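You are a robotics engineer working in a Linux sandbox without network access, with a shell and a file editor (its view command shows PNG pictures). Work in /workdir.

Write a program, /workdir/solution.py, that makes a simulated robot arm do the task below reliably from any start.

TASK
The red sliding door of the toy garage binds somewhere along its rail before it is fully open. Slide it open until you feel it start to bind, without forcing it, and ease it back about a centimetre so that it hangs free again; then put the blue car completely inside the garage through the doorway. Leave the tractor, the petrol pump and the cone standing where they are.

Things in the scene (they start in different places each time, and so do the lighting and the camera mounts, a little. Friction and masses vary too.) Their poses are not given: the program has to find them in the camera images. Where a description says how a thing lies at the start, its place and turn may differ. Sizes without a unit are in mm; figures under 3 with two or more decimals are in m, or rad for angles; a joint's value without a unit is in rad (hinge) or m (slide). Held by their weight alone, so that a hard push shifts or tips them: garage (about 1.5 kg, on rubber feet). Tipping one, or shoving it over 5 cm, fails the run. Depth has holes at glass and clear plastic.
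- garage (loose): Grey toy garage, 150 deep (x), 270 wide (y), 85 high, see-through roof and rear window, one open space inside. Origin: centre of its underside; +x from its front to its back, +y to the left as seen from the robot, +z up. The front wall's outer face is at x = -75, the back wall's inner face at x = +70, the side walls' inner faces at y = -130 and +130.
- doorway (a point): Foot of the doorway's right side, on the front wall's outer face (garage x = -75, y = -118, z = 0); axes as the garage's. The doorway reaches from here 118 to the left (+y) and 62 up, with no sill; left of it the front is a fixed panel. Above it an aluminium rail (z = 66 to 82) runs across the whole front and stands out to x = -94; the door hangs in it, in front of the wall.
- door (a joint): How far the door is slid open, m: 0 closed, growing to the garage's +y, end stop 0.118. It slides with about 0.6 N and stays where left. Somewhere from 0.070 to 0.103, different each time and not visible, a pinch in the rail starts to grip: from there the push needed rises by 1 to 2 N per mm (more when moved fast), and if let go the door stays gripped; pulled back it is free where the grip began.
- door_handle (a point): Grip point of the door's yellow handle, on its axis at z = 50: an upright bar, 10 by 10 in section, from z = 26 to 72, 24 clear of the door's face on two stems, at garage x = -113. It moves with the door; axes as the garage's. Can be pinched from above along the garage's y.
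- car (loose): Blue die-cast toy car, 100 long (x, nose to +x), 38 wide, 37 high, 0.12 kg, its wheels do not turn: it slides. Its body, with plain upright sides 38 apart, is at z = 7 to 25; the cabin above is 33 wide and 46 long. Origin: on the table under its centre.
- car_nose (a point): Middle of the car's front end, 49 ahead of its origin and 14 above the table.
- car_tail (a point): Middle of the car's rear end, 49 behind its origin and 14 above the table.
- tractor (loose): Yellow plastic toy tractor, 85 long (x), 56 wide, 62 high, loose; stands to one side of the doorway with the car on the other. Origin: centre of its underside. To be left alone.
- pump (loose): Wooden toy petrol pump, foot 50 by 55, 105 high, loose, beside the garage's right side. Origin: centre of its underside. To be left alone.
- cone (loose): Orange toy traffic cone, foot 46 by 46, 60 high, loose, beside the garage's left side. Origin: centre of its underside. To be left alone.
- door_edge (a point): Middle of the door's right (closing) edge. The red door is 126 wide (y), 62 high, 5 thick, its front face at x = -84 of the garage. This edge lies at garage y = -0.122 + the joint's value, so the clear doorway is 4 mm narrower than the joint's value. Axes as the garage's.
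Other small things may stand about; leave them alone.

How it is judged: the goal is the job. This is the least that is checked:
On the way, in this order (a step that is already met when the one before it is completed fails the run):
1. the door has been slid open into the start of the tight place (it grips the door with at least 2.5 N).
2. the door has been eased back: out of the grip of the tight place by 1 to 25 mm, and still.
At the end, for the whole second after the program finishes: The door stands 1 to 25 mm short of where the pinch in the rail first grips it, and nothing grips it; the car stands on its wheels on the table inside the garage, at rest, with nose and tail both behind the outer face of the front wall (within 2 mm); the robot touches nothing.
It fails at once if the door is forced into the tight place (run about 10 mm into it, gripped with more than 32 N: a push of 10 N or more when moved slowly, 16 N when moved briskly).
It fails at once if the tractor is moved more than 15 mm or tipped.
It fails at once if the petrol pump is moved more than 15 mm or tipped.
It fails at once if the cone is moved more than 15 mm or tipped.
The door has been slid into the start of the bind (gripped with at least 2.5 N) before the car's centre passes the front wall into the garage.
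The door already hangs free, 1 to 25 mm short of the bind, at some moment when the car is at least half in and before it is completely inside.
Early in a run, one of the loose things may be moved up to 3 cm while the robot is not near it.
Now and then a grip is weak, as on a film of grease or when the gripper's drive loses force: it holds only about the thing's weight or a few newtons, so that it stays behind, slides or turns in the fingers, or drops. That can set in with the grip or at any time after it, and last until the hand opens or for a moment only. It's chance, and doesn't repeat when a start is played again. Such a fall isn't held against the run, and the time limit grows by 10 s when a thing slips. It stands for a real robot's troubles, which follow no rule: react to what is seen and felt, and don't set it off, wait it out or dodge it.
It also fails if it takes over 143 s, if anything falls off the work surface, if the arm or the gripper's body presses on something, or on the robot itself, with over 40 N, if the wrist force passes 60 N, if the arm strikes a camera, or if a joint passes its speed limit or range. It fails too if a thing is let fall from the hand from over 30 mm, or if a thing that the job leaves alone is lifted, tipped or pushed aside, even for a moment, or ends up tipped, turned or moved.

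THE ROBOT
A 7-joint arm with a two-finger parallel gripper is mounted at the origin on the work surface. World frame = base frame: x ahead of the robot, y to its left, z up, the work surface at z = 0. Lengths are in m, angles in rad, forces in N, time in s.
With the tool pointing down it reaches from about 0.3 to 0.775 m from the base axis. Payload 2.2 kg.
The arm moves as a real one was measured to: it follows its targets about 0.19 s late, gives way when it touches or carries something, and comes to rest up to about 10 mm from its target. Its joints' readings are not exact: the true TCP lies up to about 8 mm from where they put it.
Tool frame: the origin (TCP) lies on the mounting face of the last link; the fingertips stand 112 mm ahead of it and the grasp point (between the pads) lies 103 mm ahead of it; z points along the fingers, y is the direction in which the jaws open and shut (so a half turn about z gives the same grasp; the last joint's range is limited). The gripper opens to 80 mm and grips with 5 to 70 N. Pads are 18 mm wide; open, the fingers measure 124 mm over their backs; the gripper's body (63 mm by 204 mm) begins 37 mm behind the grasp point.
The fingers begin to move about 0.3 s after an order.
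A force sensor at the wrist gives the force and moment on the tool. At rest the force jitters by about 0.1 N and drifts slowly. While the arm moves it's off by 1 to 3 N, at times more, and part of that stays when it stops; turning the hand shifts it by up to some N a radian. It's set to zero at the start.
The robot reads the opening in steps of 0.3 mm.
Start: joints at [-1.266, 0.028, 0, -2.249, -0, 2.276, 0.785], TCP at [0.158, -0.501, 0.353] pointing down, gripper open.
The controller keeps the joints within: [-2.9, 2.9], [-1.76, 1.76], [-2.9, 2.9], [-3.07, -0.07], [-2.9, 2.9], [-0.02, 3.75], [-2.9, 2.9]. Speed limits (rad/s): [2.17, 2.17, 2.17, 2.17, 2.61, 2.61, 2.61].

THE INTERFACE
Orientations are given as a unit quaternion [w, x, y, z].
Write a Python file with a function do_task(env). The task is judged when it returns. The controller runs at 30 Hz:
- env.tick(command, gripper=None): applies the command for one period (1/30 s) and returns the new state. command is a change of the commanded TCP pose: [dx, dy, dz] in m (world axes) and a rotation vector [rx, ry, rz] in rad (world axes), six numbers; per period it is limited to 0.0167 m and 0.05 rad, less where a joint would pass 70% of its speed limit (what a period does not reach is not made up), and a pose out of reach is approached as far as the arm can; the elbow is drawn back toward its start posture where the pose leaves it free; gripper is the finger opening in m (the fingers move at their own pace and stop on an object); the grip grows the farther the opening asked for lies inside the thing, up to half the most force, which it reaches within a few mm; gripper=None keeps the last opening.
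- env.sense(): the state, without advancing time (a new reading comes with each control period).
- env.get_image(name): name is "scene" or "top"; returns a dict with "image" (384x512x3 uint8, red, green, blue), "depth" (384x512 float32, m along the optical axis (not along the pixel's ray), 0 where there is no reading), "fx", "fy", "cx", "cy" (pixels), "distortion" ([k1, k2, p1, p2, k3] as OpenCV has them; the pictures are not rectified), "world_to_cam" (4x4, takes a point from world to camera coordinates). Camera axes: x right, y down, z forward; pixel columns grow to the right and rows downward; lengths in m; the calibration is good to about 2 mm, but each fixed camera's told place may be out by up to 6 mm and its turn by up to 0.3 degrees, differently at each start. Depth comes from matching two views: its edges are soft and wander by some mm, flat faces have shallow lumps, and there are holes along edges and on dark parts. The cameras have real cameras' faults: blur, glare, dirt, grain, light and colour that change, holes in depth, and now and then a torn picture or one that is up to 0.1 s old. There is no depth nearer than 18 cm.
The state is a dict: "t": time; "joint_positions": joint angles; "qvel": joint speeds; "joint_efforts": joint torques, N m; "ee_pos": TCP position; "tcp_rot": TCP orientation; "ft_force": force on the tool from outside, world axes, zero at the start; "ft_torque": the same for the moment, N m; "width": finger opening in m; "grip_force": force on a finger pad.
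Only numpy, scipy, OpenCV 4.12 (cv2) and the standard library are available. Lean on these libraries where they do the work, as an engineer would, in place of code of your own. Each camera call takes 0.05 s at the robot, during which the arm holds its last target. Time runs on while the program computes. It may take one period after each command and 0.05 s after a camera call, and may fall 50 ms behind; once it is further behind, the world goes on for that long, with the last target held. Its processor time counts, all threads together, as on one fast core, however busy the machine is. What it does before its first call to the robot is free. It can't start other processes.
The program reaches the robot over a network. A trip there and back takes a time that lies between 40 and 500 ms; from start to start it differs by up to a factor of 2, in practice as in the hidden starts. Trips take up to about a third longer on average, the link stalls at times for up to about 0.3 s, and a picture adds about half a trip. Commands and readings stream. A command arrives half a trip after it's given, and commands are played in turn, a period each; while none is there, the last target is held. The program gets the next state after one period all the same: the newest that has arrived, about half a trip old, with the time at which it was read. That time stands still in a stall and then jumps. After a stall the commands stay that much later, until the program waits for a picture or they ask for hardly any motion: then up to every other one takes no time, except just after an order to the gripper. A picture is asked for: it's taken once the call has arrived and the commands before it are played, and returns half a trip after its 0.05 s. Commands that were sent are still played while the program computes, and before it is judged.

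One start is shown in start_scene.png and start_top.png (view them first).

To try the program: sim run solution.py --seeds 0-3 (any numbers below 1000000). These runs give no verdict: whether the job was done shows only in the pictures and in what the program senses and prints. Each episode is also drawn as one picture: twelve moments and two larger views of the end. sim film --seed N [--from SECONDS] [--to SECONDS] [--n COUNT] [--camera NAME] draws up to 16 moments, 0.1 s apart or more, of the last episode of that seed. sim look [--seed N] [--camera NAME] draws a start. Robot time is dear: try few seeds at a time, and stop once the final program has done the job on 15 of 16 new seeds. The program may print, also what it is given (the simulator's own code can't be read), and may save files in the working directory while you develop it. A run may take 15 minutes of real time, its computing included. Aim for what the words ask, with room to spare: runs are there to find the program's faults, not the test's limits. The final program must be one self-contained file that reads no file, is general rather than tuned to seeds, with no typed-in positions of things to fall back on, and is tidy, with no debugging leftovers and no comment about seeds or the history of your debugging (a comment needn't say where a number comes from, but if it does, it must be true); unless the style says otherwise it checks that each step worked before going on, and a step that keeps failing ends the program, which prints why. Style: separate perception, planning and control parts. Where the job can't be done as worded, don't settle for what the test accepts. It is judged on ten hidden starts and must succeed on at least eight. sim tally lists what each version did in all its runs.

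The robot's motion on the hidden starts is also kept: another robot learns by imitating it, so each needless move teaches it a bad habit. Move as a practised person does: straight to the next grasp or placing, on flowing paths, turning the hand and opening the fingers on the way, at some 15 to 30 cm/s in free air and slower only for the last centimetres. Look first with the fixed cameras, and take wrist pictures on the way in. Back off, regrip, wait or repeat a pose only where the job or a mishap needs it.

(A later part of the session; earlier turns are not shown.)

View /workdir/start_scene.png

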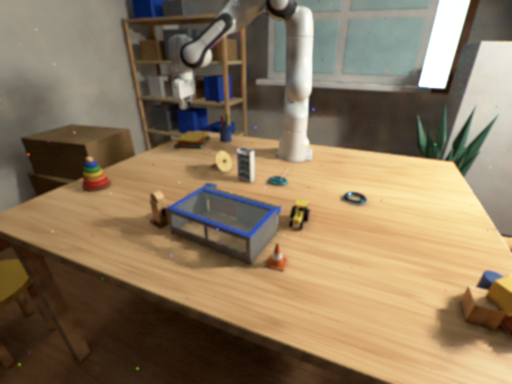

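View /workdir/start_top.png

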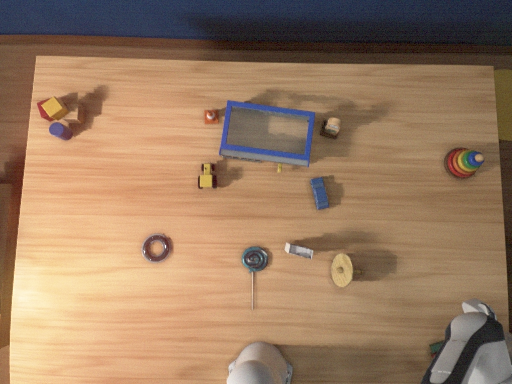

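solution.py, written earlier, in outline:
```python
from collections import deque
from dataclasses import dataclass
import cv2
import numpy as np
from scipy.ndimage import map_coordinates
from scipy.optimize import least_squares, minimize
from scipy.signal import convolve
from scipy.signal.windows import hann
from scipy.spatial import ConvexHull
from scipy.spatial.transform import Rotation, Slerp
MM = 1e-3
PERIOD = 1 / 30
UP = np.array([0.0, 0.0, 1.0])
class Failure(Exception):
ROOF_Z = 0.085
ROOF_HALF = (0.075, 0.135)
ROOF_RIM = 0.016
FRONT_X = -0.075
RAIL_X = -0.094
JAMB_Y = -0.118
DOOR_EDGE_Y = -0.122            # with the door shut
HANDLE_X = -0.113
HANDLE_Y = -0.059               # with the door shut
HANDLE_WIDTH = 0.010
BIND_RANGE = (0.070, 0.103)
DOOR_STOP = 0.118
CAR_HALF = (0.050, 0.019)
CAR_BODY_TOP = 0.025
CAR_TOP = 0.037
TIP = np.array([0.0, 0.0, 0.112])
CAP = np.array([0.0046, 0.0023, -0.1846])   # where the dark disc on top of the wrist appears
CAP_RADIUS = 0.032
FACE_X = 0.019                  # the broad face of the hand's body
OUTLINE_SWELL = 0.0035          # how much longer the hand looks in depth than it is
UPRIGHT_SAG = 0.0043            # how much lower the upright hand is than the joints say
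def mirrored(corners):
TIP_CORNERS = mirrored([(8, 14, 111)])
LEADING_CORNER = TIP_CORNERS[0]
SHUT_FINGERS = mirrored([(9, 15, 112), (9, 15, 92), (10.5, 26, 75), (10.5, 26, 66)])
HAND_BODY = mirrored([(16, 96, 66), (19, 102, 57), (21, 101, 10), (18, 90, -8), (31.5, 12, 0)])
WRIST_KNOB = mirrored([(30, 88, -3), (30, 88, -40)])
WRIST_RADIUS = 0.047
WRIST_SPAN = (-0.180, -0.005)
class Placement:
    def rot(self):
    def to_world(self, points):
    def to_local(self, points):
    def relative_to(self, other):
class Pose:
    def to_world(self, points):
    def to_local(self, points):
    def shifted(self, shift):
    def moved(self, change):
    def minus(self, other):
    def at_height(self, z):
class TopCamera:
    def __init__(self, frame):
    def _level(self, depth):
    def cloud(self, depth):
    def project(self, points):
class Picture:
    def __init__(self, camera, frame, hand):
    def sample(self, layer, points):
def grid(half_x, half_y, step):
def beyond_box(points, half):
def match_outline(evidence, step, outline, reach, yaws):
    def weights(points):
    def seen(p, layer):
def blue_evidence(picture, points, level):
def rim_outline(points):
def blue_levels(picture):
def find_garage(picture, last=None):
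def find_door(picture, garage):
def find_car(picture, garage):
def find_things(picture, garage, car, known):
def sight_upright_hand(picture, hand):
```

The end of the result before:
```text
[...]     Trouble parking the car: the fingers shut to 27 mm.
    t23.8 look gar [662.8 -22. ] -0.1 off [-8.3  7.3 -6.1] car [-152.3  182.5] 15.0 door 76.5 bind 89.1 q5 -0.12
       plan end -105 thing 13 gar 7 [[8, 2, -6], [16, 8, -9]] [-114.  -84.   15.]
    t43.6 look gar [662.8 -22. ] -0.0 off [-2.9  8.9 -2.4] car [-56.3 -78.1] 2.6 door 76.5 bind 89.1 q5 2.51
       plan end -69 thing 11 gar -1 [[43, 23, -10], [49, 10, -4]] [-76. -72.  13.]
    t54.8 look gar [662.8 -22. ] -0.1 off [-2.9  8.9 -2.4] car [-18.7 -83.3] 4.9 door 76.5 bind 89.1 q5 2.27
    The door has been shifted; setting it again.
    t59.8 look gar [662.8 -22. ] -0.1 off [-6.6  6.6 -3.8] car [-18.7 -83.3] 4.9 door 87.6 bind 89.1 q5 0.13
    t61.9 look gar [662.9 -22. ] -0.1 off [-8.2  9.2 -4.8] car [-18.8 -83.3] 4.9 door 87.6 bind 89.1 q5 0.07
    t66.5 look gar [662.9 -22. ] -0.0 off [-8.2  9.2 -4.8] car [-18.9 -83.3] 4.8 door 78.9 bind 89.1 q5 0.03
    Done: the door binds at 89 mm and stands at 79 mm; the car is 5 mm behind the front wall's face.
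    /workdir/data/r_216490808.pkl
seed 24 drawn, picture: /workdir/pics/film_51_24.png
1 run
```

```bash
cd /workdir && cat cal.txt; python3 -c "
import cv2,numpy as np
ims=[cv2.imread(f'pics/film_28_{i}.png') for i in (1,2,3,4)]
print(ims[0].shape)
"
```

View /workdir/pics/film_28_1.png

View /workdir/pics/film_28_2.png

View /workdir/pics/film_28_3.png

View /workdir/pics/film_28_4.png

```text

def _run(self):
    arm=self.arm;self.door=find_door(self.look(),self.garage);g=self.garage
    def touch(d,dist,name):
        arm.wait(1.0);F0=arm.force;log=[]
        def st():
            log.append((g.to_local(arm.pose.tip)@d,-(arm.force-F0)@g.rot.apply(d)));return log[-1][1]>3.5
        p0=arm.target;arm.move([(p0.shifted(g.rot.apply(d)*dist),.006)],st,trim=False);arm.wait(.6,lambda:st() and False,trim=False)
        a=np.array(log);m=a[:,1]>1.2;c=np.polyfit(a[m,1],a[m,0],1)
        cor=(g.to_local(arm.pose.to_world(TIP_CORNERS))@d).max()-a[-1,0]
        print(name,'corner at contact %.1f'%((c[1]+cor)/MM),'mm/N %.2f'%(c[0]/MM),'offset',arm.offset,arm.state['joint_positions'].round(2))
        arm.move([(p0,.05)])
    arm.grip(0);h=hand_pose(g,[-.15,-.0,HOVER_Z])
    arm.move([(h.at_height(.2),FAST),(h,FAST)],smoothing=.8);arm.wait(.5);self.look(sight_upright_hand)
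    arm.reach([(h.at_height(.02),.06)]);touch(-UP,.04,'upright -z')
    arm.reach([(h.at_height(.075),.08),(hand_pose(g,[-.116,.02,.076]),.05)]);touch(np.array([1.,0,0]),.03,'upright x (-94)')
    h=hand_pose(g,[-.17,-.02,.075],*np.radians([52,22,0]))
    arm.move([(arm.target.at_height(.1),.1)]+[(p,BRISK) for p in plan_lay_over(g,arm.target,h)],turn_rate=.45);self.laid_over=True
    arm.wait(.5);self.look(sight_tilted_hand);self.look(sight_tilted_hand)
    arm.reach([(h.at_height(.025),.05)]);touch(-UP,.04,'tilted -z')
    arm.reach([(h.at_height(.09),.08),(hand_pose(g,[-.12,.0,.068],*np.radians([52,22,0])),.05)]);touch(np.array([1.,0,0]),.03,'tilted x (-94)')
Job.run=_run
(1125, 1200, 3)
```

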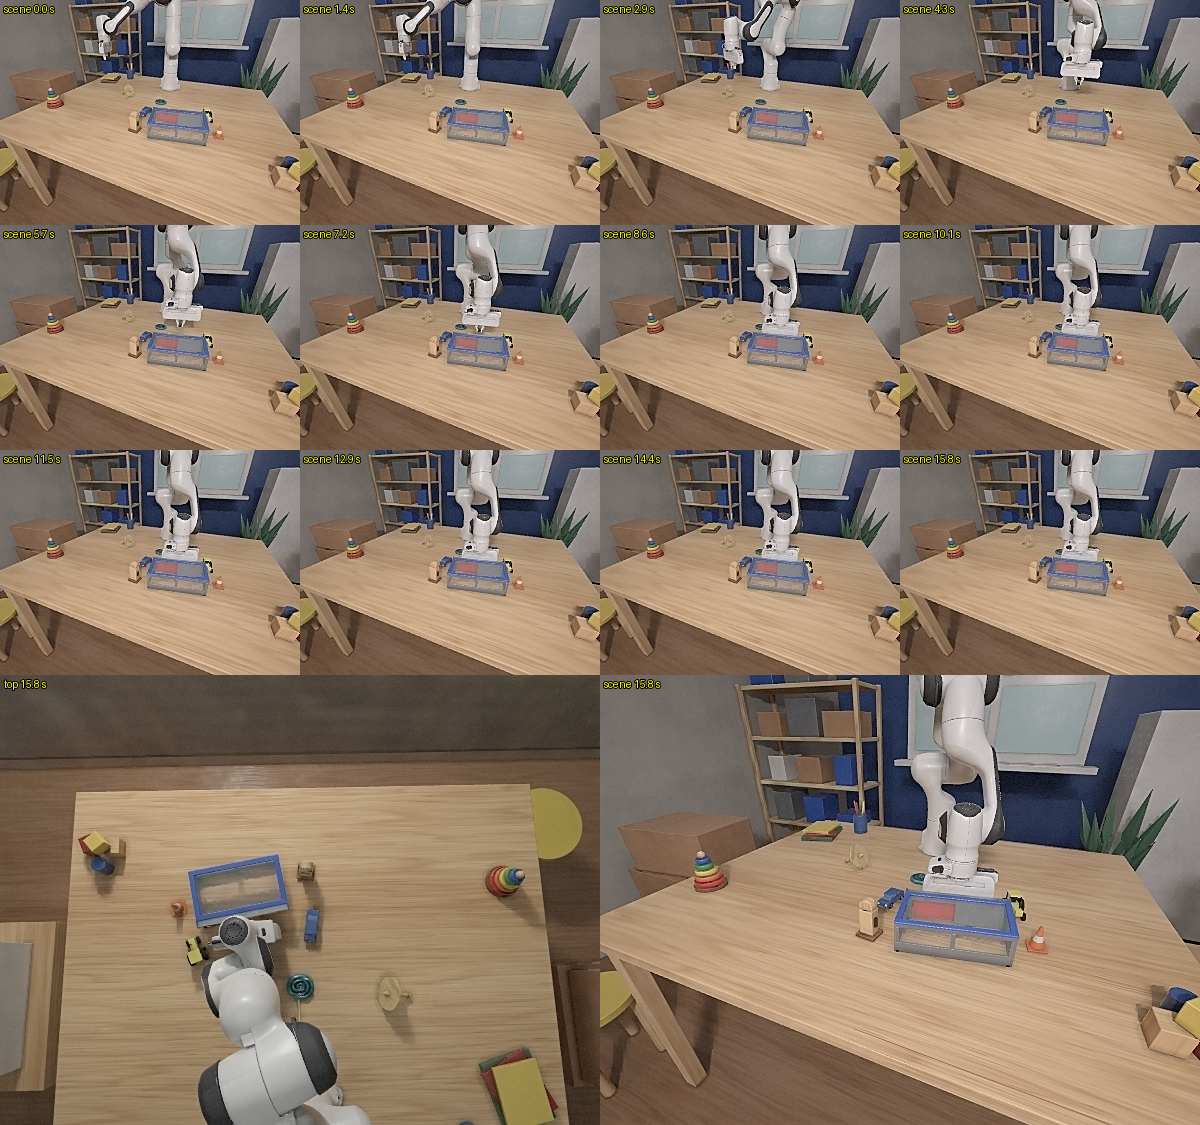

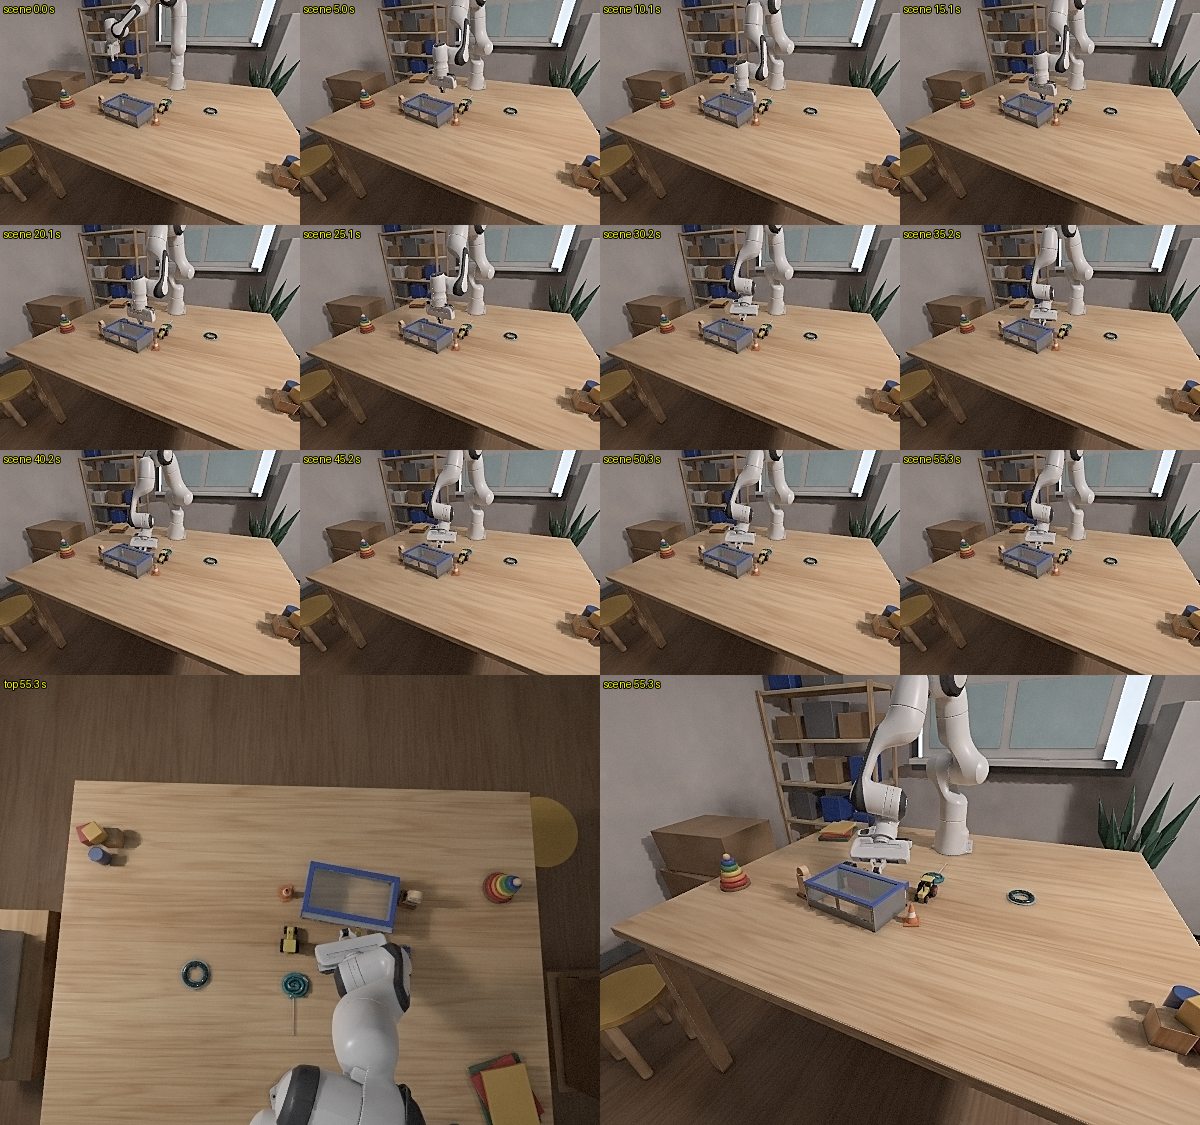

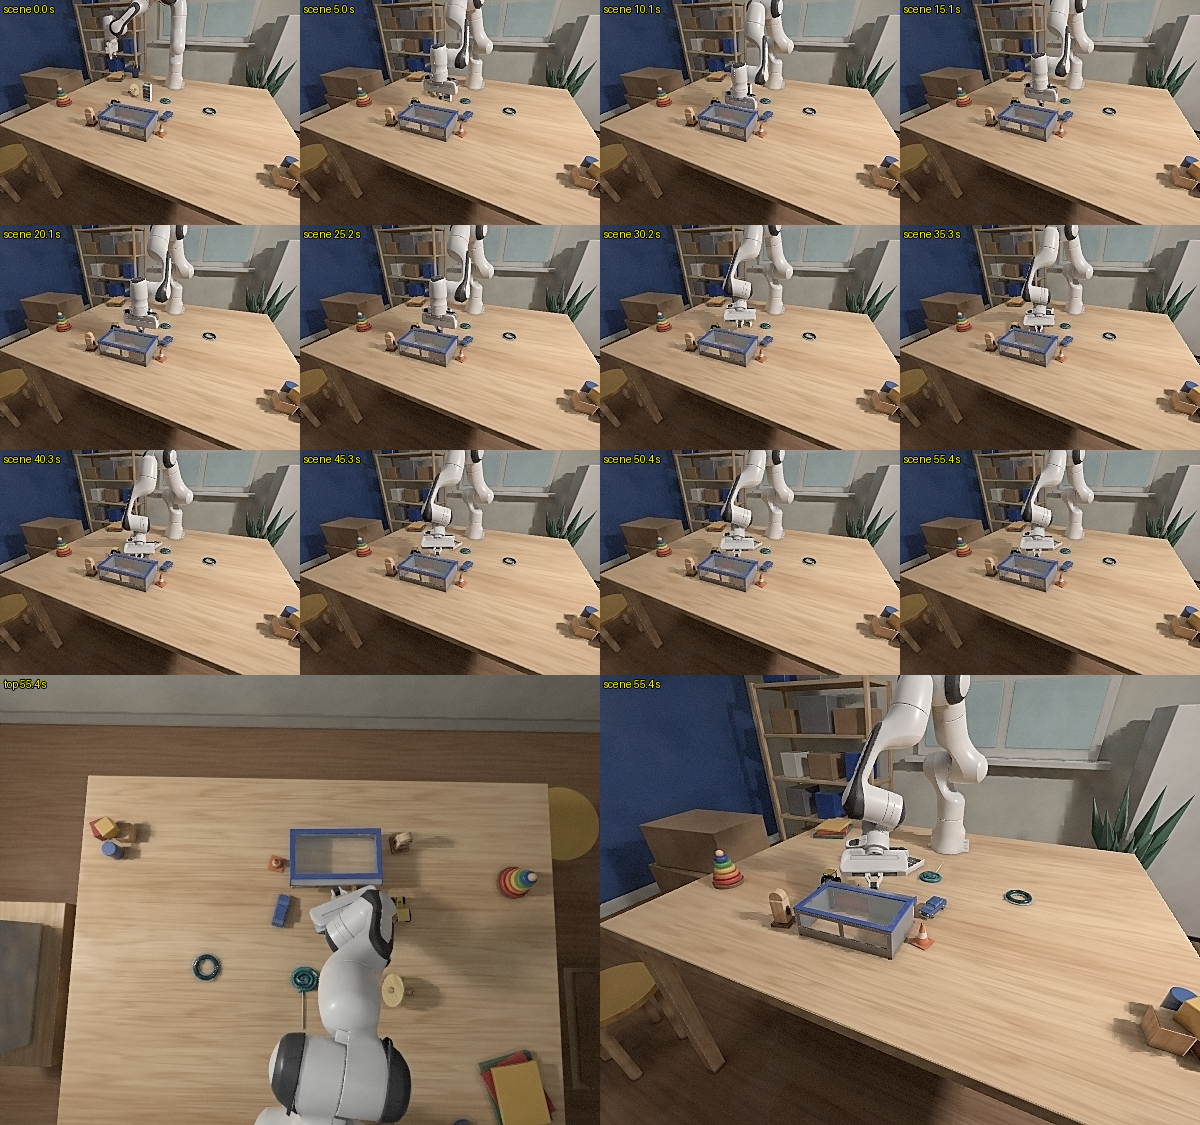

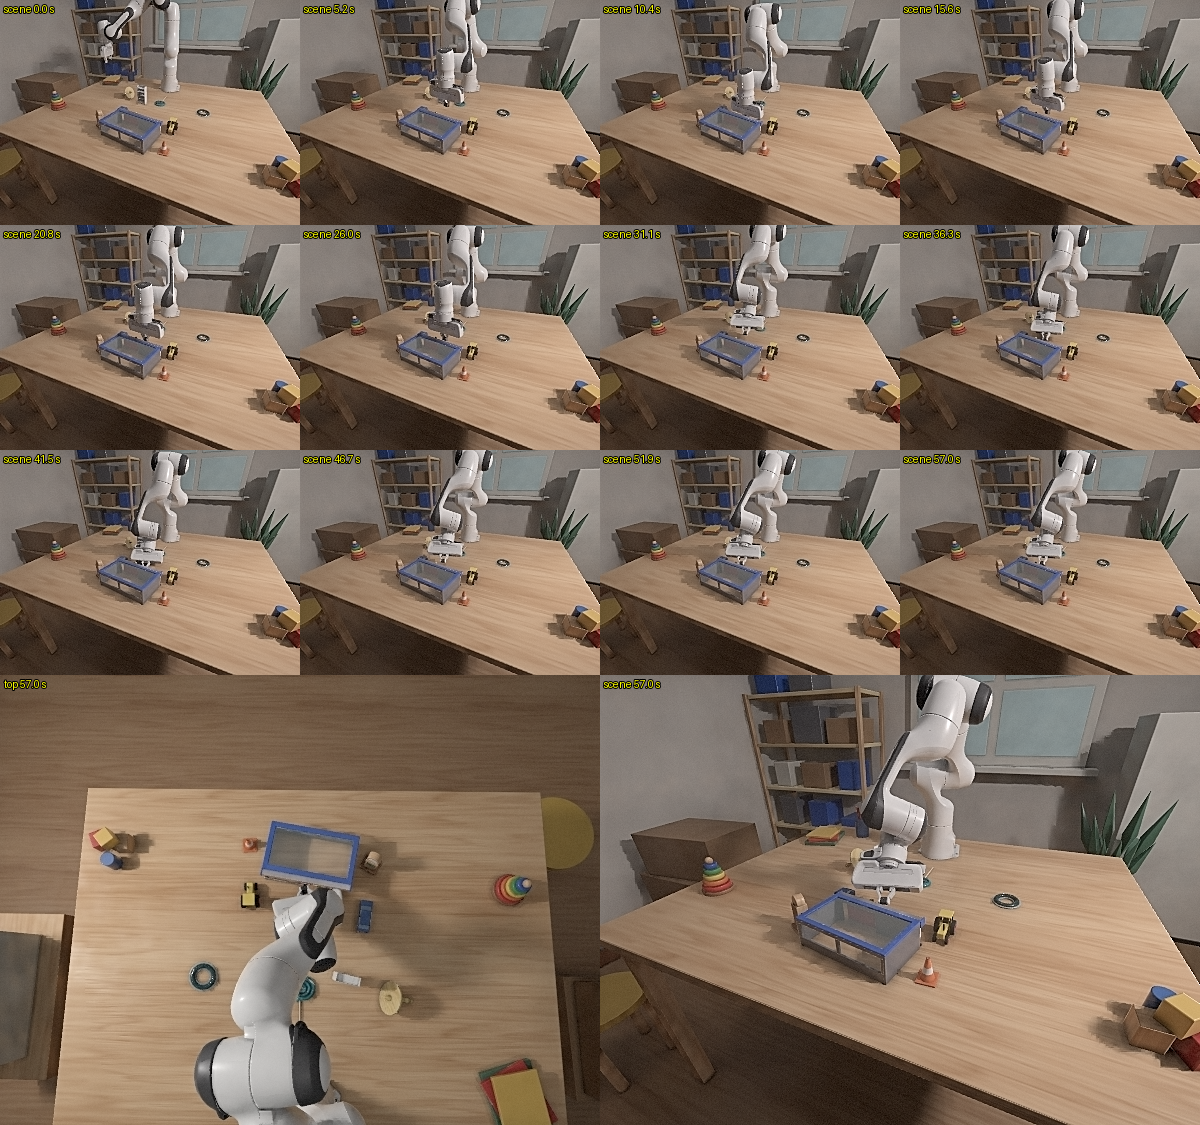

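```bash
cd /workdir && for s in 1 2 3 4; do sim film --seed $s --n 2 --camera top; done; python3 - <<'E'
import pickle,cv2,numpy as np
R=[]
for f in ['r_214914354','r_214959205','r_214961083','r_214962154']:
    L=pickle.load(open(f'data/{f}.pkl','rb'))
    R.append(np.vstack([L['pics'][k][0]['image'][100:,60:460,::-1] for k in (0,1,-1)]))
cv2.imwrite('v.png',np.hstack(R))
E
```

View /workdir/v.png

```text
picture: /workdir/pics/part_1_1.png
picture: /workdir/pics/part_2_2.png
picture: /workdir/pics/part_3_3.png
picture: /workdir/pics/part_4_4.png
```

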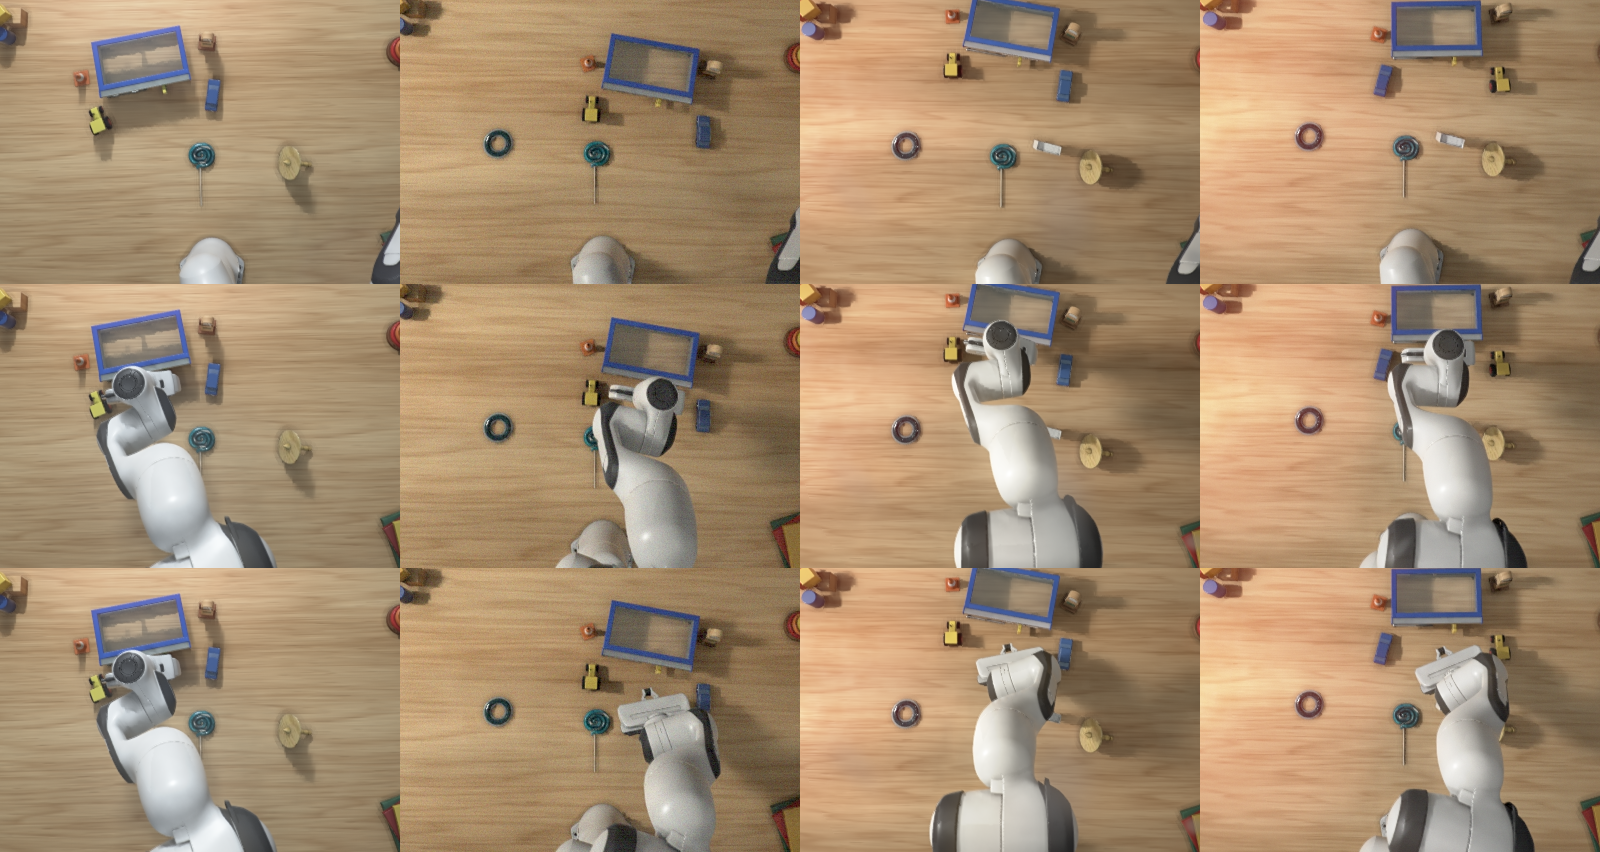

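```bash
cd /workdir && python3 - <<'E'
import cv2,numpy as np
R=[cv2.imread(f'pics/part_{k}_{k}.png') for k in (1,2,3,4)]
print([r.shape for r in R])
cv2.imwrite('v.png',np.vstack(R))
E
```

View /workdir/v.png

```text
[(450, 1200, 3), (450, 1200, 3), (450, 1200, 3), (450, 1200, 3)]
```

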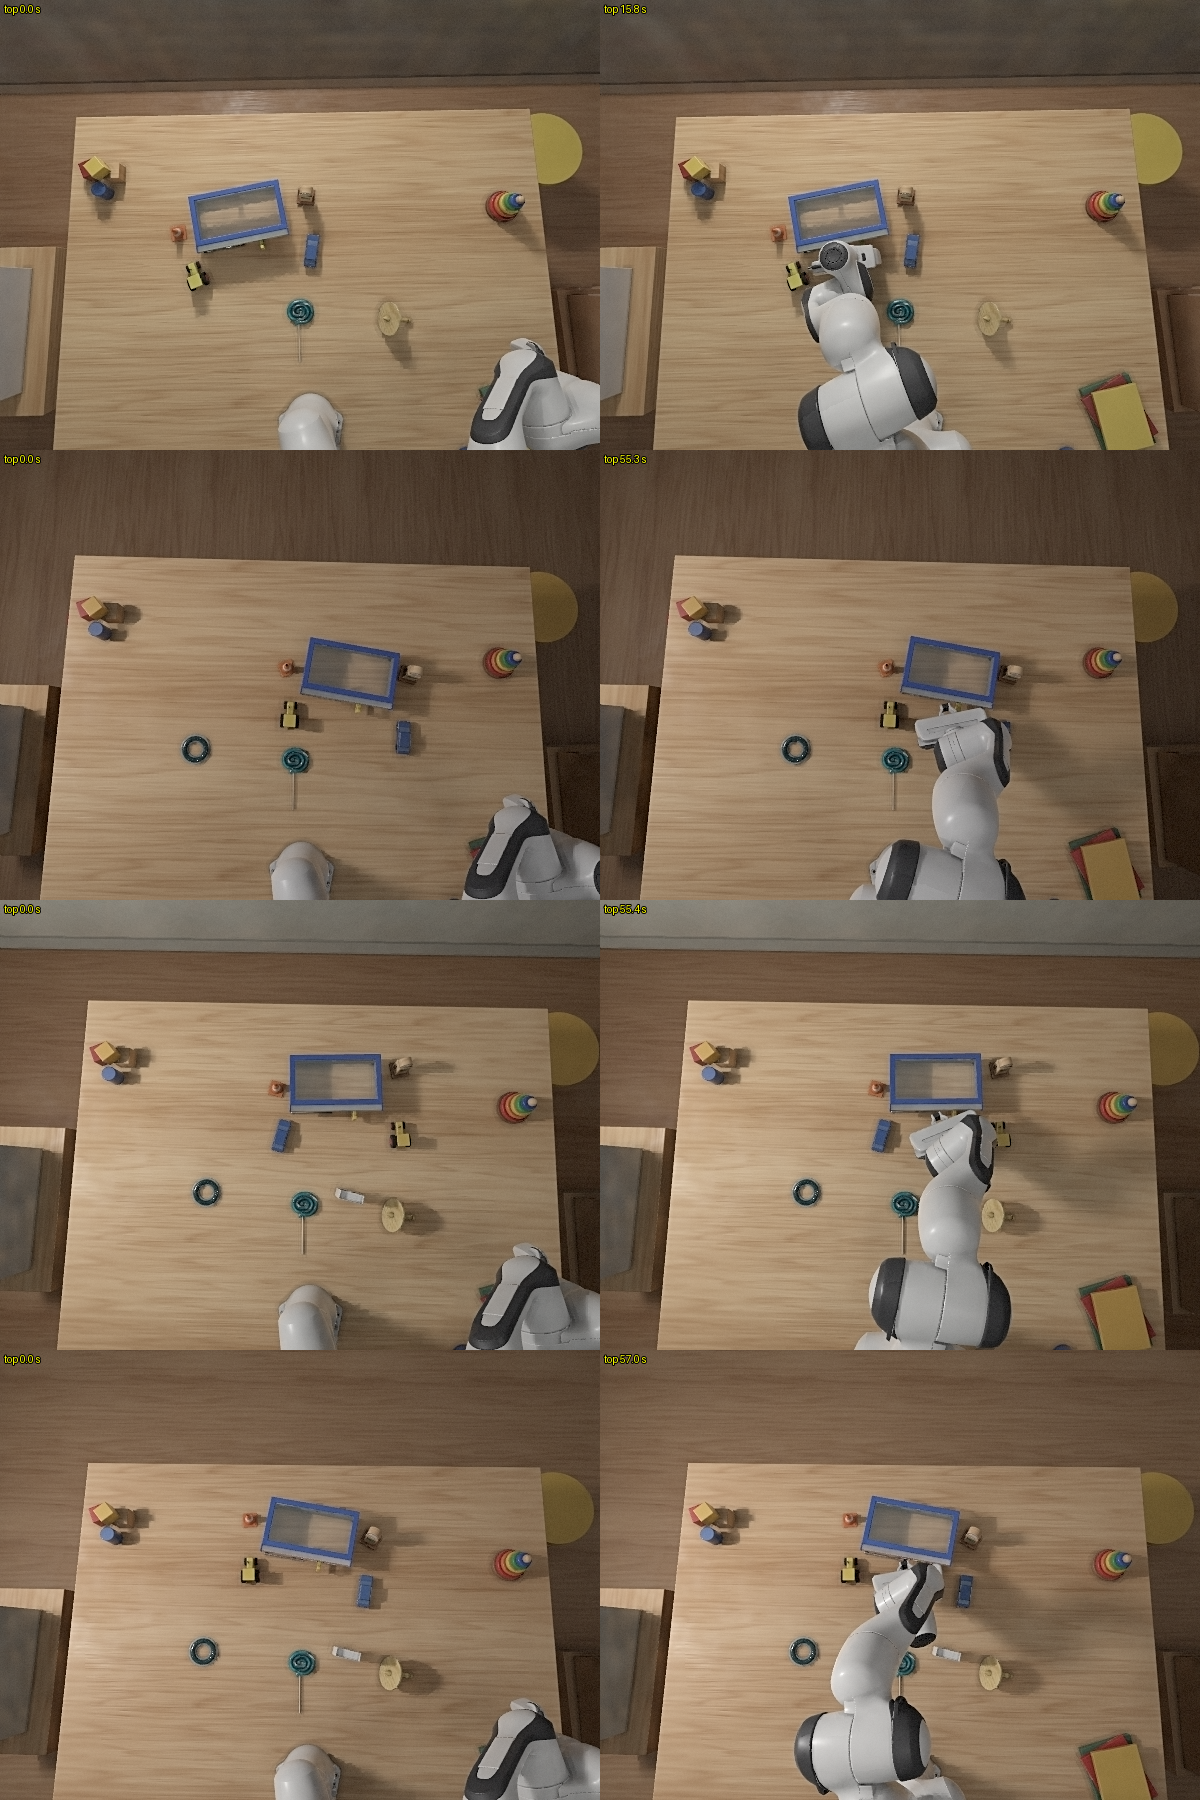

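```bash
cd /workdir && sim film --seed 3 --from 2 --to 6 --n 6 --camera scene;  sim film --seed 3 --from 8 --to 55 --n 6 --camera scene
```

```text
picture: /workdir/pics/part_5_3.png
picture: /workdir/pics/part_6_3.png
```

View /workdir/pics/part_5_3.png

View /workdir/pics/part_6_3.png

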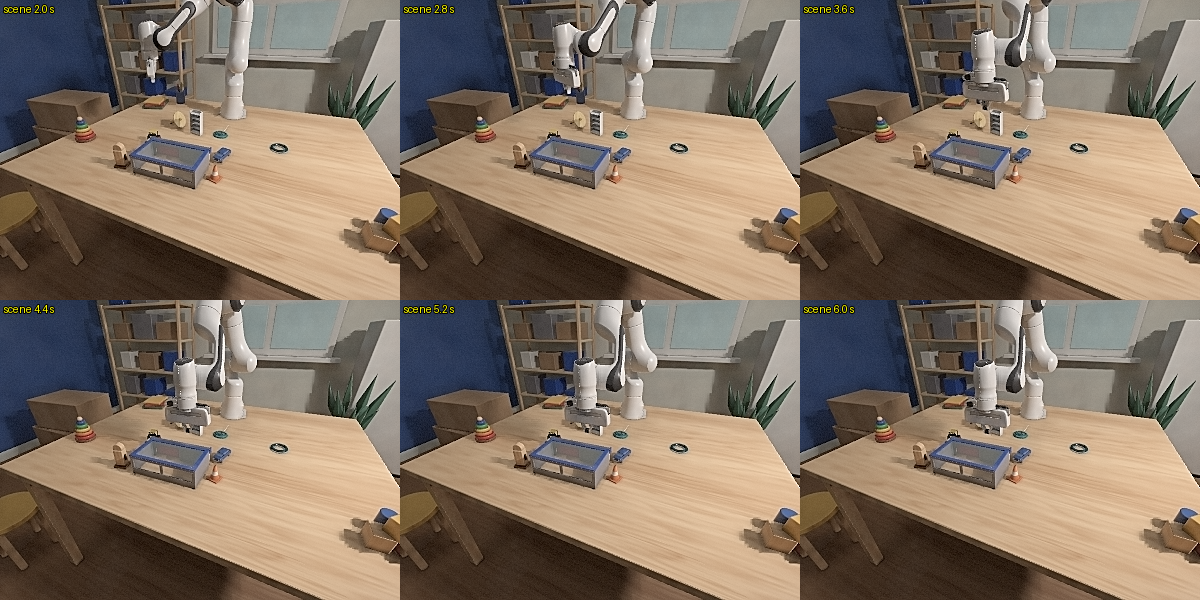

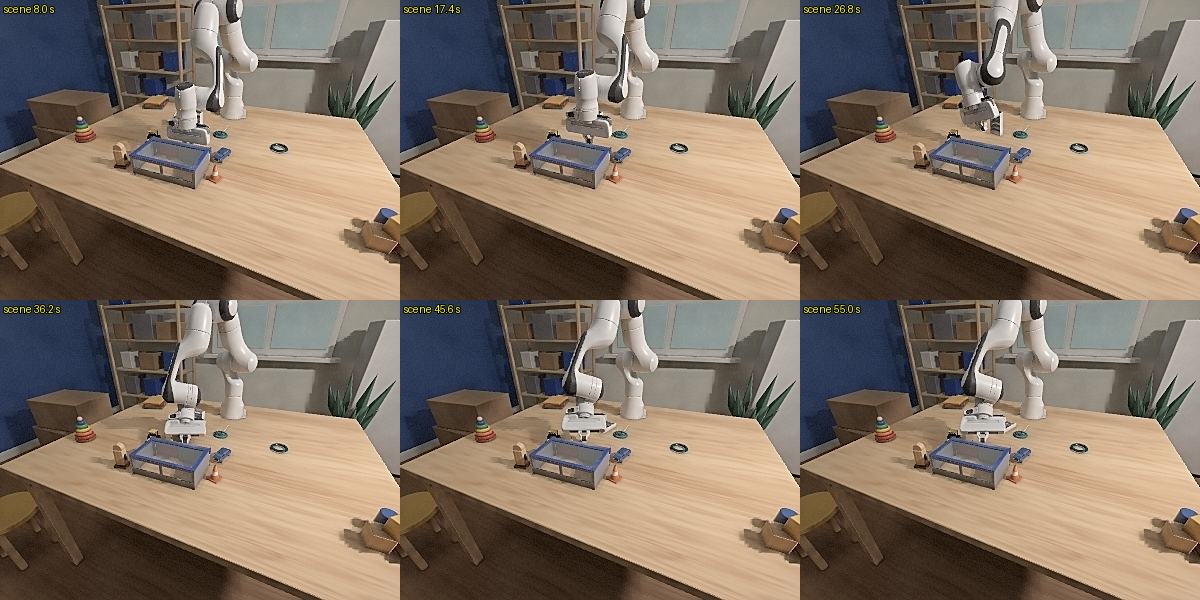

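```bash
cd /workdir && cat pl.py | head -12; cat tq2.py; cat > cl.py <<'E'
import sys,pickle,glob
from solution import *
from pl import load
from scipy.cluster.hierarchy import fclusterdata
np.set_printoptions(precision=0,suppress=True,linewidth=200)
for f in sys.argv[1:]:
    L=pickle.load(open(f,'rb'));S=L['steps'];cam=TopCamera(L['pics'][0][0])
    fr,s,off=L['pics'][0][:3];rot=Rotation.from_quat(np.roll(s['tcp_rot'],-1));p0=Picture(cam,fr,Pose(s['ee_pos']+rot.apply(TIP)+off,rot))
    g=find_garage(p0);c0,_=find_car(p0,g);th=find_things(p0,g,c0,np.empty((0,3)))
    l=g.to_local(th);tall=th[(l[:,0]<-.25)&(l[:,2]>.04)]
    R=Rotation.from_quat([s['rot'] for s in S]).as_matrix();T=np.array([s['tip'] for s in S]);t=np.array([s['t'] for s in S])
    print(f[-13:],'gar',g.xy/MM,round(np.degrees(g.yaw)),end=' ')
    if len(tall)>5:
        lab=fclusterdata(tall[:,:2],.015,'distance')
        for k in set(lab):
            P=tall[lab==k]
            if len(P)<8: continue
            c=np.concatenate([clearance(R[i:i+50],T[i:i+50],P) for i in range(0,len(S),50)])/MM
            print('| w',P[:,:2].mean(0)/MM,'loc',g.to_local(P)[:,:2].mean(0)/MM,'h %.0f'%(P[:,2].max()/MM),'gap %.0f@%.1f'%(c.min(),t[c.argmin()]),end=' ')
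    print()
E
python3 cl.py data/r_214961083.pkl data/r_214962154.pkl $(ls data/r_215*.pkl data/r_216*.pkl)
```

```text
import pickle,sys,numpy as np,cv2
from scipy.spatial.transform import Rotation as Ro
def load(f):
    L=pickle.load(open(f,'rb'));S=L['steps'];xy,yaw=L['garage'];R=Ro.from_euler('z',-yaw);g=np.r_[xy,0]
    A=lambda k:np.array([s[k] for s in S])
    return L,dict(t=A('t'),tg=R.apply(A('target')-g)*1e3,tip=R.apply(A('tip')-g)*1e3,F=R.apply(A('ft_force')),w=A('width')*1e3,gf=A('grip_force'),q=A('joint_positions'),trim=R.apply(A('trim')[:,:3])*1e3,
      re=np.degrees(R.apply((Ro.from_quat(A('rot'))*Ro.from_quat(A('trot')).inv()).as_rotvec())),qv=A('qvel'),tau=A('joint_efforts'))

def panel(t,Y,name,W=1800,H=210,lim=None):
    im=np.full((H,W,3),255,'u1');lo,hi=lim or (Y.min(),Y.max()+1e-6);pad=(hi-lo)*.04;lo-=pad;hi+=pad
    X=lambda v:(50+(v-t[0])/(t[-1]-t[0])*(W-60));V=lambda v:H-(v-lo)/(hi-lo)*H
    st=min(x for x in(.1,.2,.5,1,2,5,10,20,50,100) if (hi-lo)/x<9)
import pickle,glob,time,numpy as np,sys
from solution import *
np.set_printoptions(precision=2,suppress=True,linewidth=200)
hand=Pose(np.array([.158,-.5,.24]),hand_rotation(0,-1.27,0))
def ang(g,p): return [(np.degrees((g.rot.inv()*x.rot*Rotation.from_euler("x",np.pi)).as_euler("ZXY"))[[2,0,1]]*[-1,1,1]).round().astype(int).tolist()+(g.to_local(x.tip)[1:]/MM).round().astype(int).tolist() for x in (p.poses[0],p.poses[-1])]
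def show(g,p): return 'end %.0f thing %.0f gar %.0f %s'%(p.end_x/MM,p.thing_gap/MM,p.garage_gap/MM,ang(g,p))
F=sorted(glob.glob('data/[gh]_*.pkl'))
for i in (0,1,5,6,7,8,9,10,12,14,15,16,17,19):
    fr=pickle.load(open(F[i],'rb'))['top'][0]
    cam=TopCamera(fr);p=Picture(cam,fr,hand);g=find_garage(p);c,_=find_car(p,g);th=find_things(p,g,c,np.empty((0,3)));d=g.to_world([-.075,-.09,0])
    for q in(.061,.085):
        u=plan_push(g,q,th,Placement(g.to_world([-.142,lane_y(q),0])[:2],g.yaw),UPRIGHT);a=plan_push(g,q,th,Placement(g.to_world([u.end_x+.05,lane_y(q)+5*MM,0])[:2],g.yaw+.06),LAID_OVER)
        print(i,q,round(np.degrees(g.yaw-np.arctan2(d[1],d[0]))),show(g,u),'|',show(g,a))
214961083.pkl gar [708.   1.] -10 | w [ 292. -242.] loc [-368. -312.] h 87 gap 100@0.5 | w [ 339. -103.] loc [-345. -167.] h 124 gap 3@42.9 
214962154.pkl gar [680. -60.] 2 | w [ 288. -245.] loc [-398. -173.] h 85 gap 72@41.4 | w [ 342. -104.] loc [-340.  -33.] h 123 gap -22@41.2 
215346651.pkl gar [671.  72.] -11 | w [ 318. -238.] loc [-285. -373.] h 61 gap 100@0.6 
215400125.pkl gar [598.  68.] 6 | w [59.  1.] loc [-543.   -7.] h 98 gap 100@0.6 | w [ 284. -247.] loc [-348. -278.] h 82 gap 93@26.3 
215544343.pkl gar [598.  68.] 6 | w [59.  1.] loc [-543.   -7.] h 98 gap 100@0.6 | w [ 284. -247.] loc [-348. -278.] h 82 gap 100@0.6 
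215560151.pkl gar [631.  19.] -5 | w [ 284. -242.] loc [-322. -292.] h 81 gap 69@37.9 
215562864.pkl gar [690.  70.] -6 | w [ 318. -242.] loc [-336. -351.] h 50 gap 100@0.6 | w [ 337. -103.] loc [-332. -210.] h 123 gap 27@33.9 
215567396.pkl gar [ 694. -121.] -3 | w [ 282. -241.] loc [-405. -140.] h 82 gap 100@0.6 | w [339. -99.] loc [-355.    5.] h 122 gap 56@34.2 
215756889.pkl gar [652.  19.] 3 | w [ 338. -106.] loc [-320. -107.] h 121 gap 7@33.6 | w [ 279. -246.] loc [-387. -244.] h 84 gap 85@27.4 
215769080.pkl gar [579. 102.] -9 | w [57.  8.] loc [-501. -174.] h 79 gap 100@0.6 | w [ 263. -234.] loc [-259. -382.] h 53 gap 100@0.6 
215782105.pkl gar [695.  83.] -10 
215785609.pkl gar [700. -14.] 0 | w [ 344. -102.] loc [-356.  -86.] h 122 gap 13@50.3 | w [ 288. -242.] loc [-412. -227.] h 84 gap 93@23.7 
215816788.pkl gar [662. -24.] 0 | w [ 282. -239.] loc [-380. -215.] h 84 gap 92@36.4 | w [339. -97.] loc [-323.  -74.] h 124 gap 12@42.5 
215823455.pkl gar [694. -73.] -3 | w [ 282. -243.] loc [-402. -192.] h 83 gap 98@32.4 | w [ 341. -102.] loc [-351.  -48.] h 123 gap 32@38.4 
216013561.pkl gar [657.   8.] -10 | w [ 284. -242.] loc [-321. -314.] h 83 gap 77@40.0 
216013622.pkl gar [598.  -7.] 5 | w [53. -1.] loc [-543.   48.] h 96 gap 100@0.6 | w [ 280. -245.] loc [-336. -212.] h 87 gap 37@36.8 
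216015874.pkl gar [662.  62.] -4 | w [ 293. -238.] loc [-348. -324.] h 84 gap 95@38.2 
216023873.pkl gar [595. -54.] -5 | w [57. -8.] loc [-539.   -2.] h 118 gap 100@0.6 
216075034.pkl gar [685. -88.] -4 | w [342. -97.] loc [-342.  -33.] h 121 gap 47@40.1 | w [ 285. -238.] loc [-388. -178.] h 83 gap 100@0.5 
216076554.pkl gar [699. -58.] -1 | w [ 286. -247.] loc [-410. -194.] h 83 gap 100@0.5 | w [ 344. -105.] loc [-354.  -52.] h 121 gap 18@35.7 
216076734.pkl gar [657. -55.] -6 | w [ 285. -242.] loc [-352. -223.] h 84 gap 45@25.5 | w [ 340. -103.] loc [-311.  -79.] h 121 gap 12@38.7 
216086076.pkl gar [575.  80.] 2 | w [ 283. -247.] loc [-305. -316.] h 86 gap 98@39.3 | w [ 52. -10.] loc [-526.  -70.] h 115 gap 100@0.6 
216329411.pkl gar [598.  68.] 6 | w [59.  1.] loc [-543.   -7.] h 98 gap 100@0.6 | w [ 284. -247.] loc [-348. -278.] h 82 gap 93@45.2 
216404974.pkl gar [575.  80.] 2 | w [ 283. -247.] loc [-305. -316.] h 86 gap 96@28.9 | w [ 52. -10.] loc [-526.  -70.] h 115 gap 100@0.6 
216490808.pkl gar [662. -24.] 0 | w [ 282. -239.] loc [-380. -215.] h 84 gap 96@36.4 | w [339. -97.] loc [-323.  -74.] h 124 gap 25@48.8
```

```bash
cd /workdir && cat > cl2.py <<'E'
import pickle,glob,sys
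from solution import *
np.set_printoptions(precision=0,suppress=True,linewidth=200)
hand=Pose(np.array([.158,-.5,.24]),hand_rotation(0,-1.27,0))
Sc=[];seen=set()
for f in sorted(glob.glob('data/[gh]_*.pkl'))+sorted(glob.glob('data/r_21[56]*.pkl')):
    L=pickle.load(open(f,'rb'));fr=L['top'][0] if 'top' in L else L['pics'][0][0]
    cam=TopCamera(fr);p=Picture(cam,fr,hand);g=find_garage(p);c,_=find_car(p,g);th=find_things(p,g,c,np.empty((0,3)))
    if any(np.linalg.norm(g.xy-s[0])<.003 for s in Sc): continue
    m=(np.hypot(th[:,0]-.34,th[:,1]+.1)<.06)&(th[:,2]>.09)
    Sc.append((g.xy,g.yaw,c.xy,c.yaw,th,m.sum()>10))
for xy,yaw,cxy,cy,th,has in sorted(Sc,key=lambda s:s[0][0]):
    g=Placement(xy,yaw);print(xy/MM,round(np.degrees(yaw)),'CALC' if has else '    ',g.to_local(np.array([.34,-.102,0]))[:2]/MM,'car',cxy/MM, 'dist %.0f'%(np.linalg.norm(xy-[.34,-.102])/MM))
pickle.dump(Sc,open('data/scenes.pkl','wb'))
E
python3 cl2.py
```

```text
[575.  80.] 2      [-242. -173.] car [405. 244.] dist 298
[ 578. -134.] -9      [-240.   -8.] car [ 385. -302.] dist 240
[579. 102.] -9      [-204. -239.] car [448. 285.] dist 314
[595. -54.] -5      [-249.  -71.] car [461. 127.] dist 259
[598.  -7.] 5      [-265.  -75.] car [ 461. -216.] dist 275
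[598.  68.] 6      [-276. -140.] car [419. 207.] dist 310
[602. 205.] 10      [-313. -255.] car [491. -12.] dist 404
[622.  57.] 8      [-302. -116.] car [450. 185.] dist 324
[631.  19.] -5      [-279. -147.] car [ 455. -164.] dist 316
[638. 134.] -10      [-250. -286.] car [522. 334.] dist 380
[645.  21.] -8      [-286. -162.] car [499. 207.] dist 329
[652.  19.] 3 CALC [-318. -104.] car [ 515. -175.] dist 335
[657.   8.] -10      [-291. -166.] car [ 478. -147.] dist 335
[657. -55.] -6 CALC [-311.  -79.] car [ 489. -229.] dist 321
[658.  48.] -4      [-307. -170.] car [504. 229.] dist 351
[662.  62.] -4      [-310. -185.] car [ 480. -122.] dist 361
[662. -24.] 0 CALC [-322.  -78.] car [511. 137.] dist 331
[668.  22.] -3      [-321. -141.] car [514. 198.] dist 350
[ 671. -115.] -8 CALC [-329.  -34.] car [546.  65.] dist 331
[671.  72.] -11      [-290. -235.] car [483. -83.] dist 374
[680. -60.] 2 CALC [-342.  -31.] car [517. 100.] dist 343
[680. -64.] -11 CALC [-327. -101.] car [ 480. -227.] dist 343
[684. -11.] 6 CALC [-352.  -54.] car [511. 123.] dist 356
[685. -88.] -4 CALC [-343.  -39.] car [536.  88.] dist 346
[690.  70.] -6 CALC [-330. -209.] car [546. 245.] dist 390
[691.  80.] -10 CALC [-314. -240.] car [576. 265.] dist 395
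[694. -73.] -3 CALC [-352.  -48.] car [552. 113.] dist 355
[ 694. -121.] -3 CALC [-354.    2.] car [534.  61.] dist 354
[695.  83.] -10      [-320. -242.] car [561. 278.] dist 401
[699. -58.] -1 CALC [-359.  -49.] car [547. 124.] dist 362
[700. -14.] 0 CALC [-360.  -86.] car [ 534. -201.] dist 370
[706.  54.] -10      [-334. -215.] car [ 523. -109.] dist 398
[708.   1.] -10 CALC [-344. -165.] car [ 526. -166.] dist 382
[716. -35.] -6 CALC [-368. -103.] car [ 545. -219.] dist 382
```

```bash
cd /workdir && cat > cl3.py <<'E'
import pickle,glob,sys
import solution as so
from solution import *
np.set_printoptions(precision=0,suppress=True,linewidth=200)
Sc=pickle.load(open('data/scenes.pkl','rb'))
def gap(start,legs,P):
    tr=trajectory(start,legs,.5,.45);return clearance(np.array([p.rot.as_matrix() for p in tr]),np.array([p.tip for p in tr]),P).min()/MM
for xy,yaw,cxy,cy,th,has in Sc:
    if not has: continue
    g=Placement(xy,yaw);m=(np.hypot(th[:,0]-.34,th[:,1]+.1)<.075)&(th[:,2]>.04)
    lx,ly,_=g.to_local(np.array([.34,-.102,0]))
    for sh in (0,-.305-lx):
        t=th.copy();t[m]+=g.rot.apply([sh,0,0]);P=t[m];q=.065
        u=plan_push(g,q,t,Placement(g.to_world([-.142,lane_y(q),0])[:2],g.yaw),UPRIGHT)
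        a=plan_push(g,q,t,Placement(g.to_world([u.end_x+.05,lane_y(q)+5*MM,0])[:2],g.yaw+.04),LAID_OVER)
        sw=plan_swing(g,g.to_world([u.end_x-.035,lane_y(q),0]),*([t] if plan_swing.__code__.co_argcount>2 else []));s=a.poses[0]
        print('calc %.0f %.0f'%((lx+sh)/MM,ly/MM),'tractor','R' if g.to_local(np.r_[cxy,0])[1]>0 else 'L','swing %.0f z%.0f'%(gap(sw[0],[(p,BRISK) for p in sw[1:]],P),sw[-1].tip[2]/MM),
          'down %.0f'%gap(sw[-1],[(s.at_height(.055),BRISK),(s,.05)],P),'push %.0f'%gap(s,[(p,.03) for p in a.poses[1:]],P),
          'back %.0f'%gap(a.poses[-1],plan_retreat(a,a.poses[-1],g.rot.apply([1,0,0])),P),'| end %.0f thing %.0f gar %.0f'%(a.end_x/MM,a.thing_gap/MM,a.garage_gap/MM))
E
python3 cl3.py
```

```text
calc -344 -165 tractor L swing 46 z85 down 14 push 14 back 17 | end -67 thing 13 gar 5
calc -305 -165 tractor L swing 21 z85 down 18 push 12 back 12 | end -71 thing 13 gar 4
calc -342 -31 tractor R swing 47 z85 down 21 push 19 back 22 | end -73 thing 11 gar 2
calc -305 -31 tractor R swing 26 z85 down 25 push 25 back 30 | end -69 thing 11 gar -0
calc -330 -209 tractor R swing 44 z85 down 44 push 52 back 55 | end -72 thing 12 gar 2
calc -305 -209 tractor R swing 32 z85 down 32 push 40 back 43 | end -72 thing 12 gar 2
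calc -354 2 tractor R swing 66 z85 down 66 push 67 back 67 | end -71 thing 11 gar 0
calc -305 2 tractor R swing 46 z85 down 38 push 39 back 32 | end -71 thing 11 gar 0
calc -352 -54 tractor R swing 46 z85 down 46 push 46 back 51 | end -71 thing 12 gar -2
calc -305 -54 tractor R swing 19 z85 down 15 push 15 back 17 | end -73 thing 11 gar -0
calc -329 -34 tractor R swing 43 z85 down 35 push 35 back 40 | end -71 thing 11 gar -2
calc -305 -34 tractor R swing 29 z85 down 19 push 19 back 24 | end -71 thing 12 gar -2
calc -327 -101 tractor L swing 36 z85 down 11 push 11 back 12 | end -66 thing 13 gar 5
calc -305 -101 tractor L swing 22 z85 down 14 push 13 back 13 | end -66 thing 13 gar 5
calc -368 -103 tractor L swing 59 z85 down 14 push 14 back 23 | end -68 thing 13 gar 5
calc -305 -103 tractor L swing 22 z85 down 14 push 14 back 14 | end -67 thing 13 gar 6
calc -314 -240 tractor R swing 46 z85 down 46 push 63 back 68 | end -72 thing 10 gar -3
calc -305 -240 tractor R swing 42 z85 down 42 push 60 back 65 | end -72 thing 10 gar -3
calc -318 -104 tractor L swing 25 z85 down 12 push 12 back 13 | end -66 thing 13 gar 5
calc -305 -104 tractor L swing 17 z85 down 13 push 13 back 16 | end -65 thing 13 gar 5
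calc -360 -86 tractor L swing 51 z85 down 14 push 14 back 22 | end -67 thing 13 gar 5
calc -305 -86 tractor L swing 18 z85 down 12 push 12 back 12 | end -66 thing 13 gar 6
calc -322 -78 tractor R swing 34 z85 down 21 push 21 back 27 | end -73 thing 12 gar -1
calc -305 -78 tractor R swing 24 z85 down 15 push 15 back 20 | end -72 thing 11 gar -0
calc -352 -48 tractor R swing 58 z85 down 52 push 52 back 58 | end -73 thing 12 gar -0
calc -305 -48 tractor R swing 30 z85 down 20 push 20 back 25 | end -73 thing 12 gar -0
calc -343 -39 tractor R swing 55 z85 down 31 push 31 back 38 | end -72 thing 11 gar -1
calc -305 -39 tractor R swing 34 z85 down 17 push 17 back 21 | end -72 thing 12 gar 1
calc -359 -49 tractor R swing 52 z85 down 20 push 20 back 30 | end -70 thing 11 gar 2
calc -305 -49 tractor R swing 21 z85 down 14 push 14 back 17 | end -72 thing 12 gar 1
calc -311 -79 tractor L swing 27 z85 down 13 push 13 back 14 | end -65 thing 13 gar 6
calc -305 -79 tractor L swing 23 z85 down 13 push 13 back 14 | end -66 thing 13 gar 5
```

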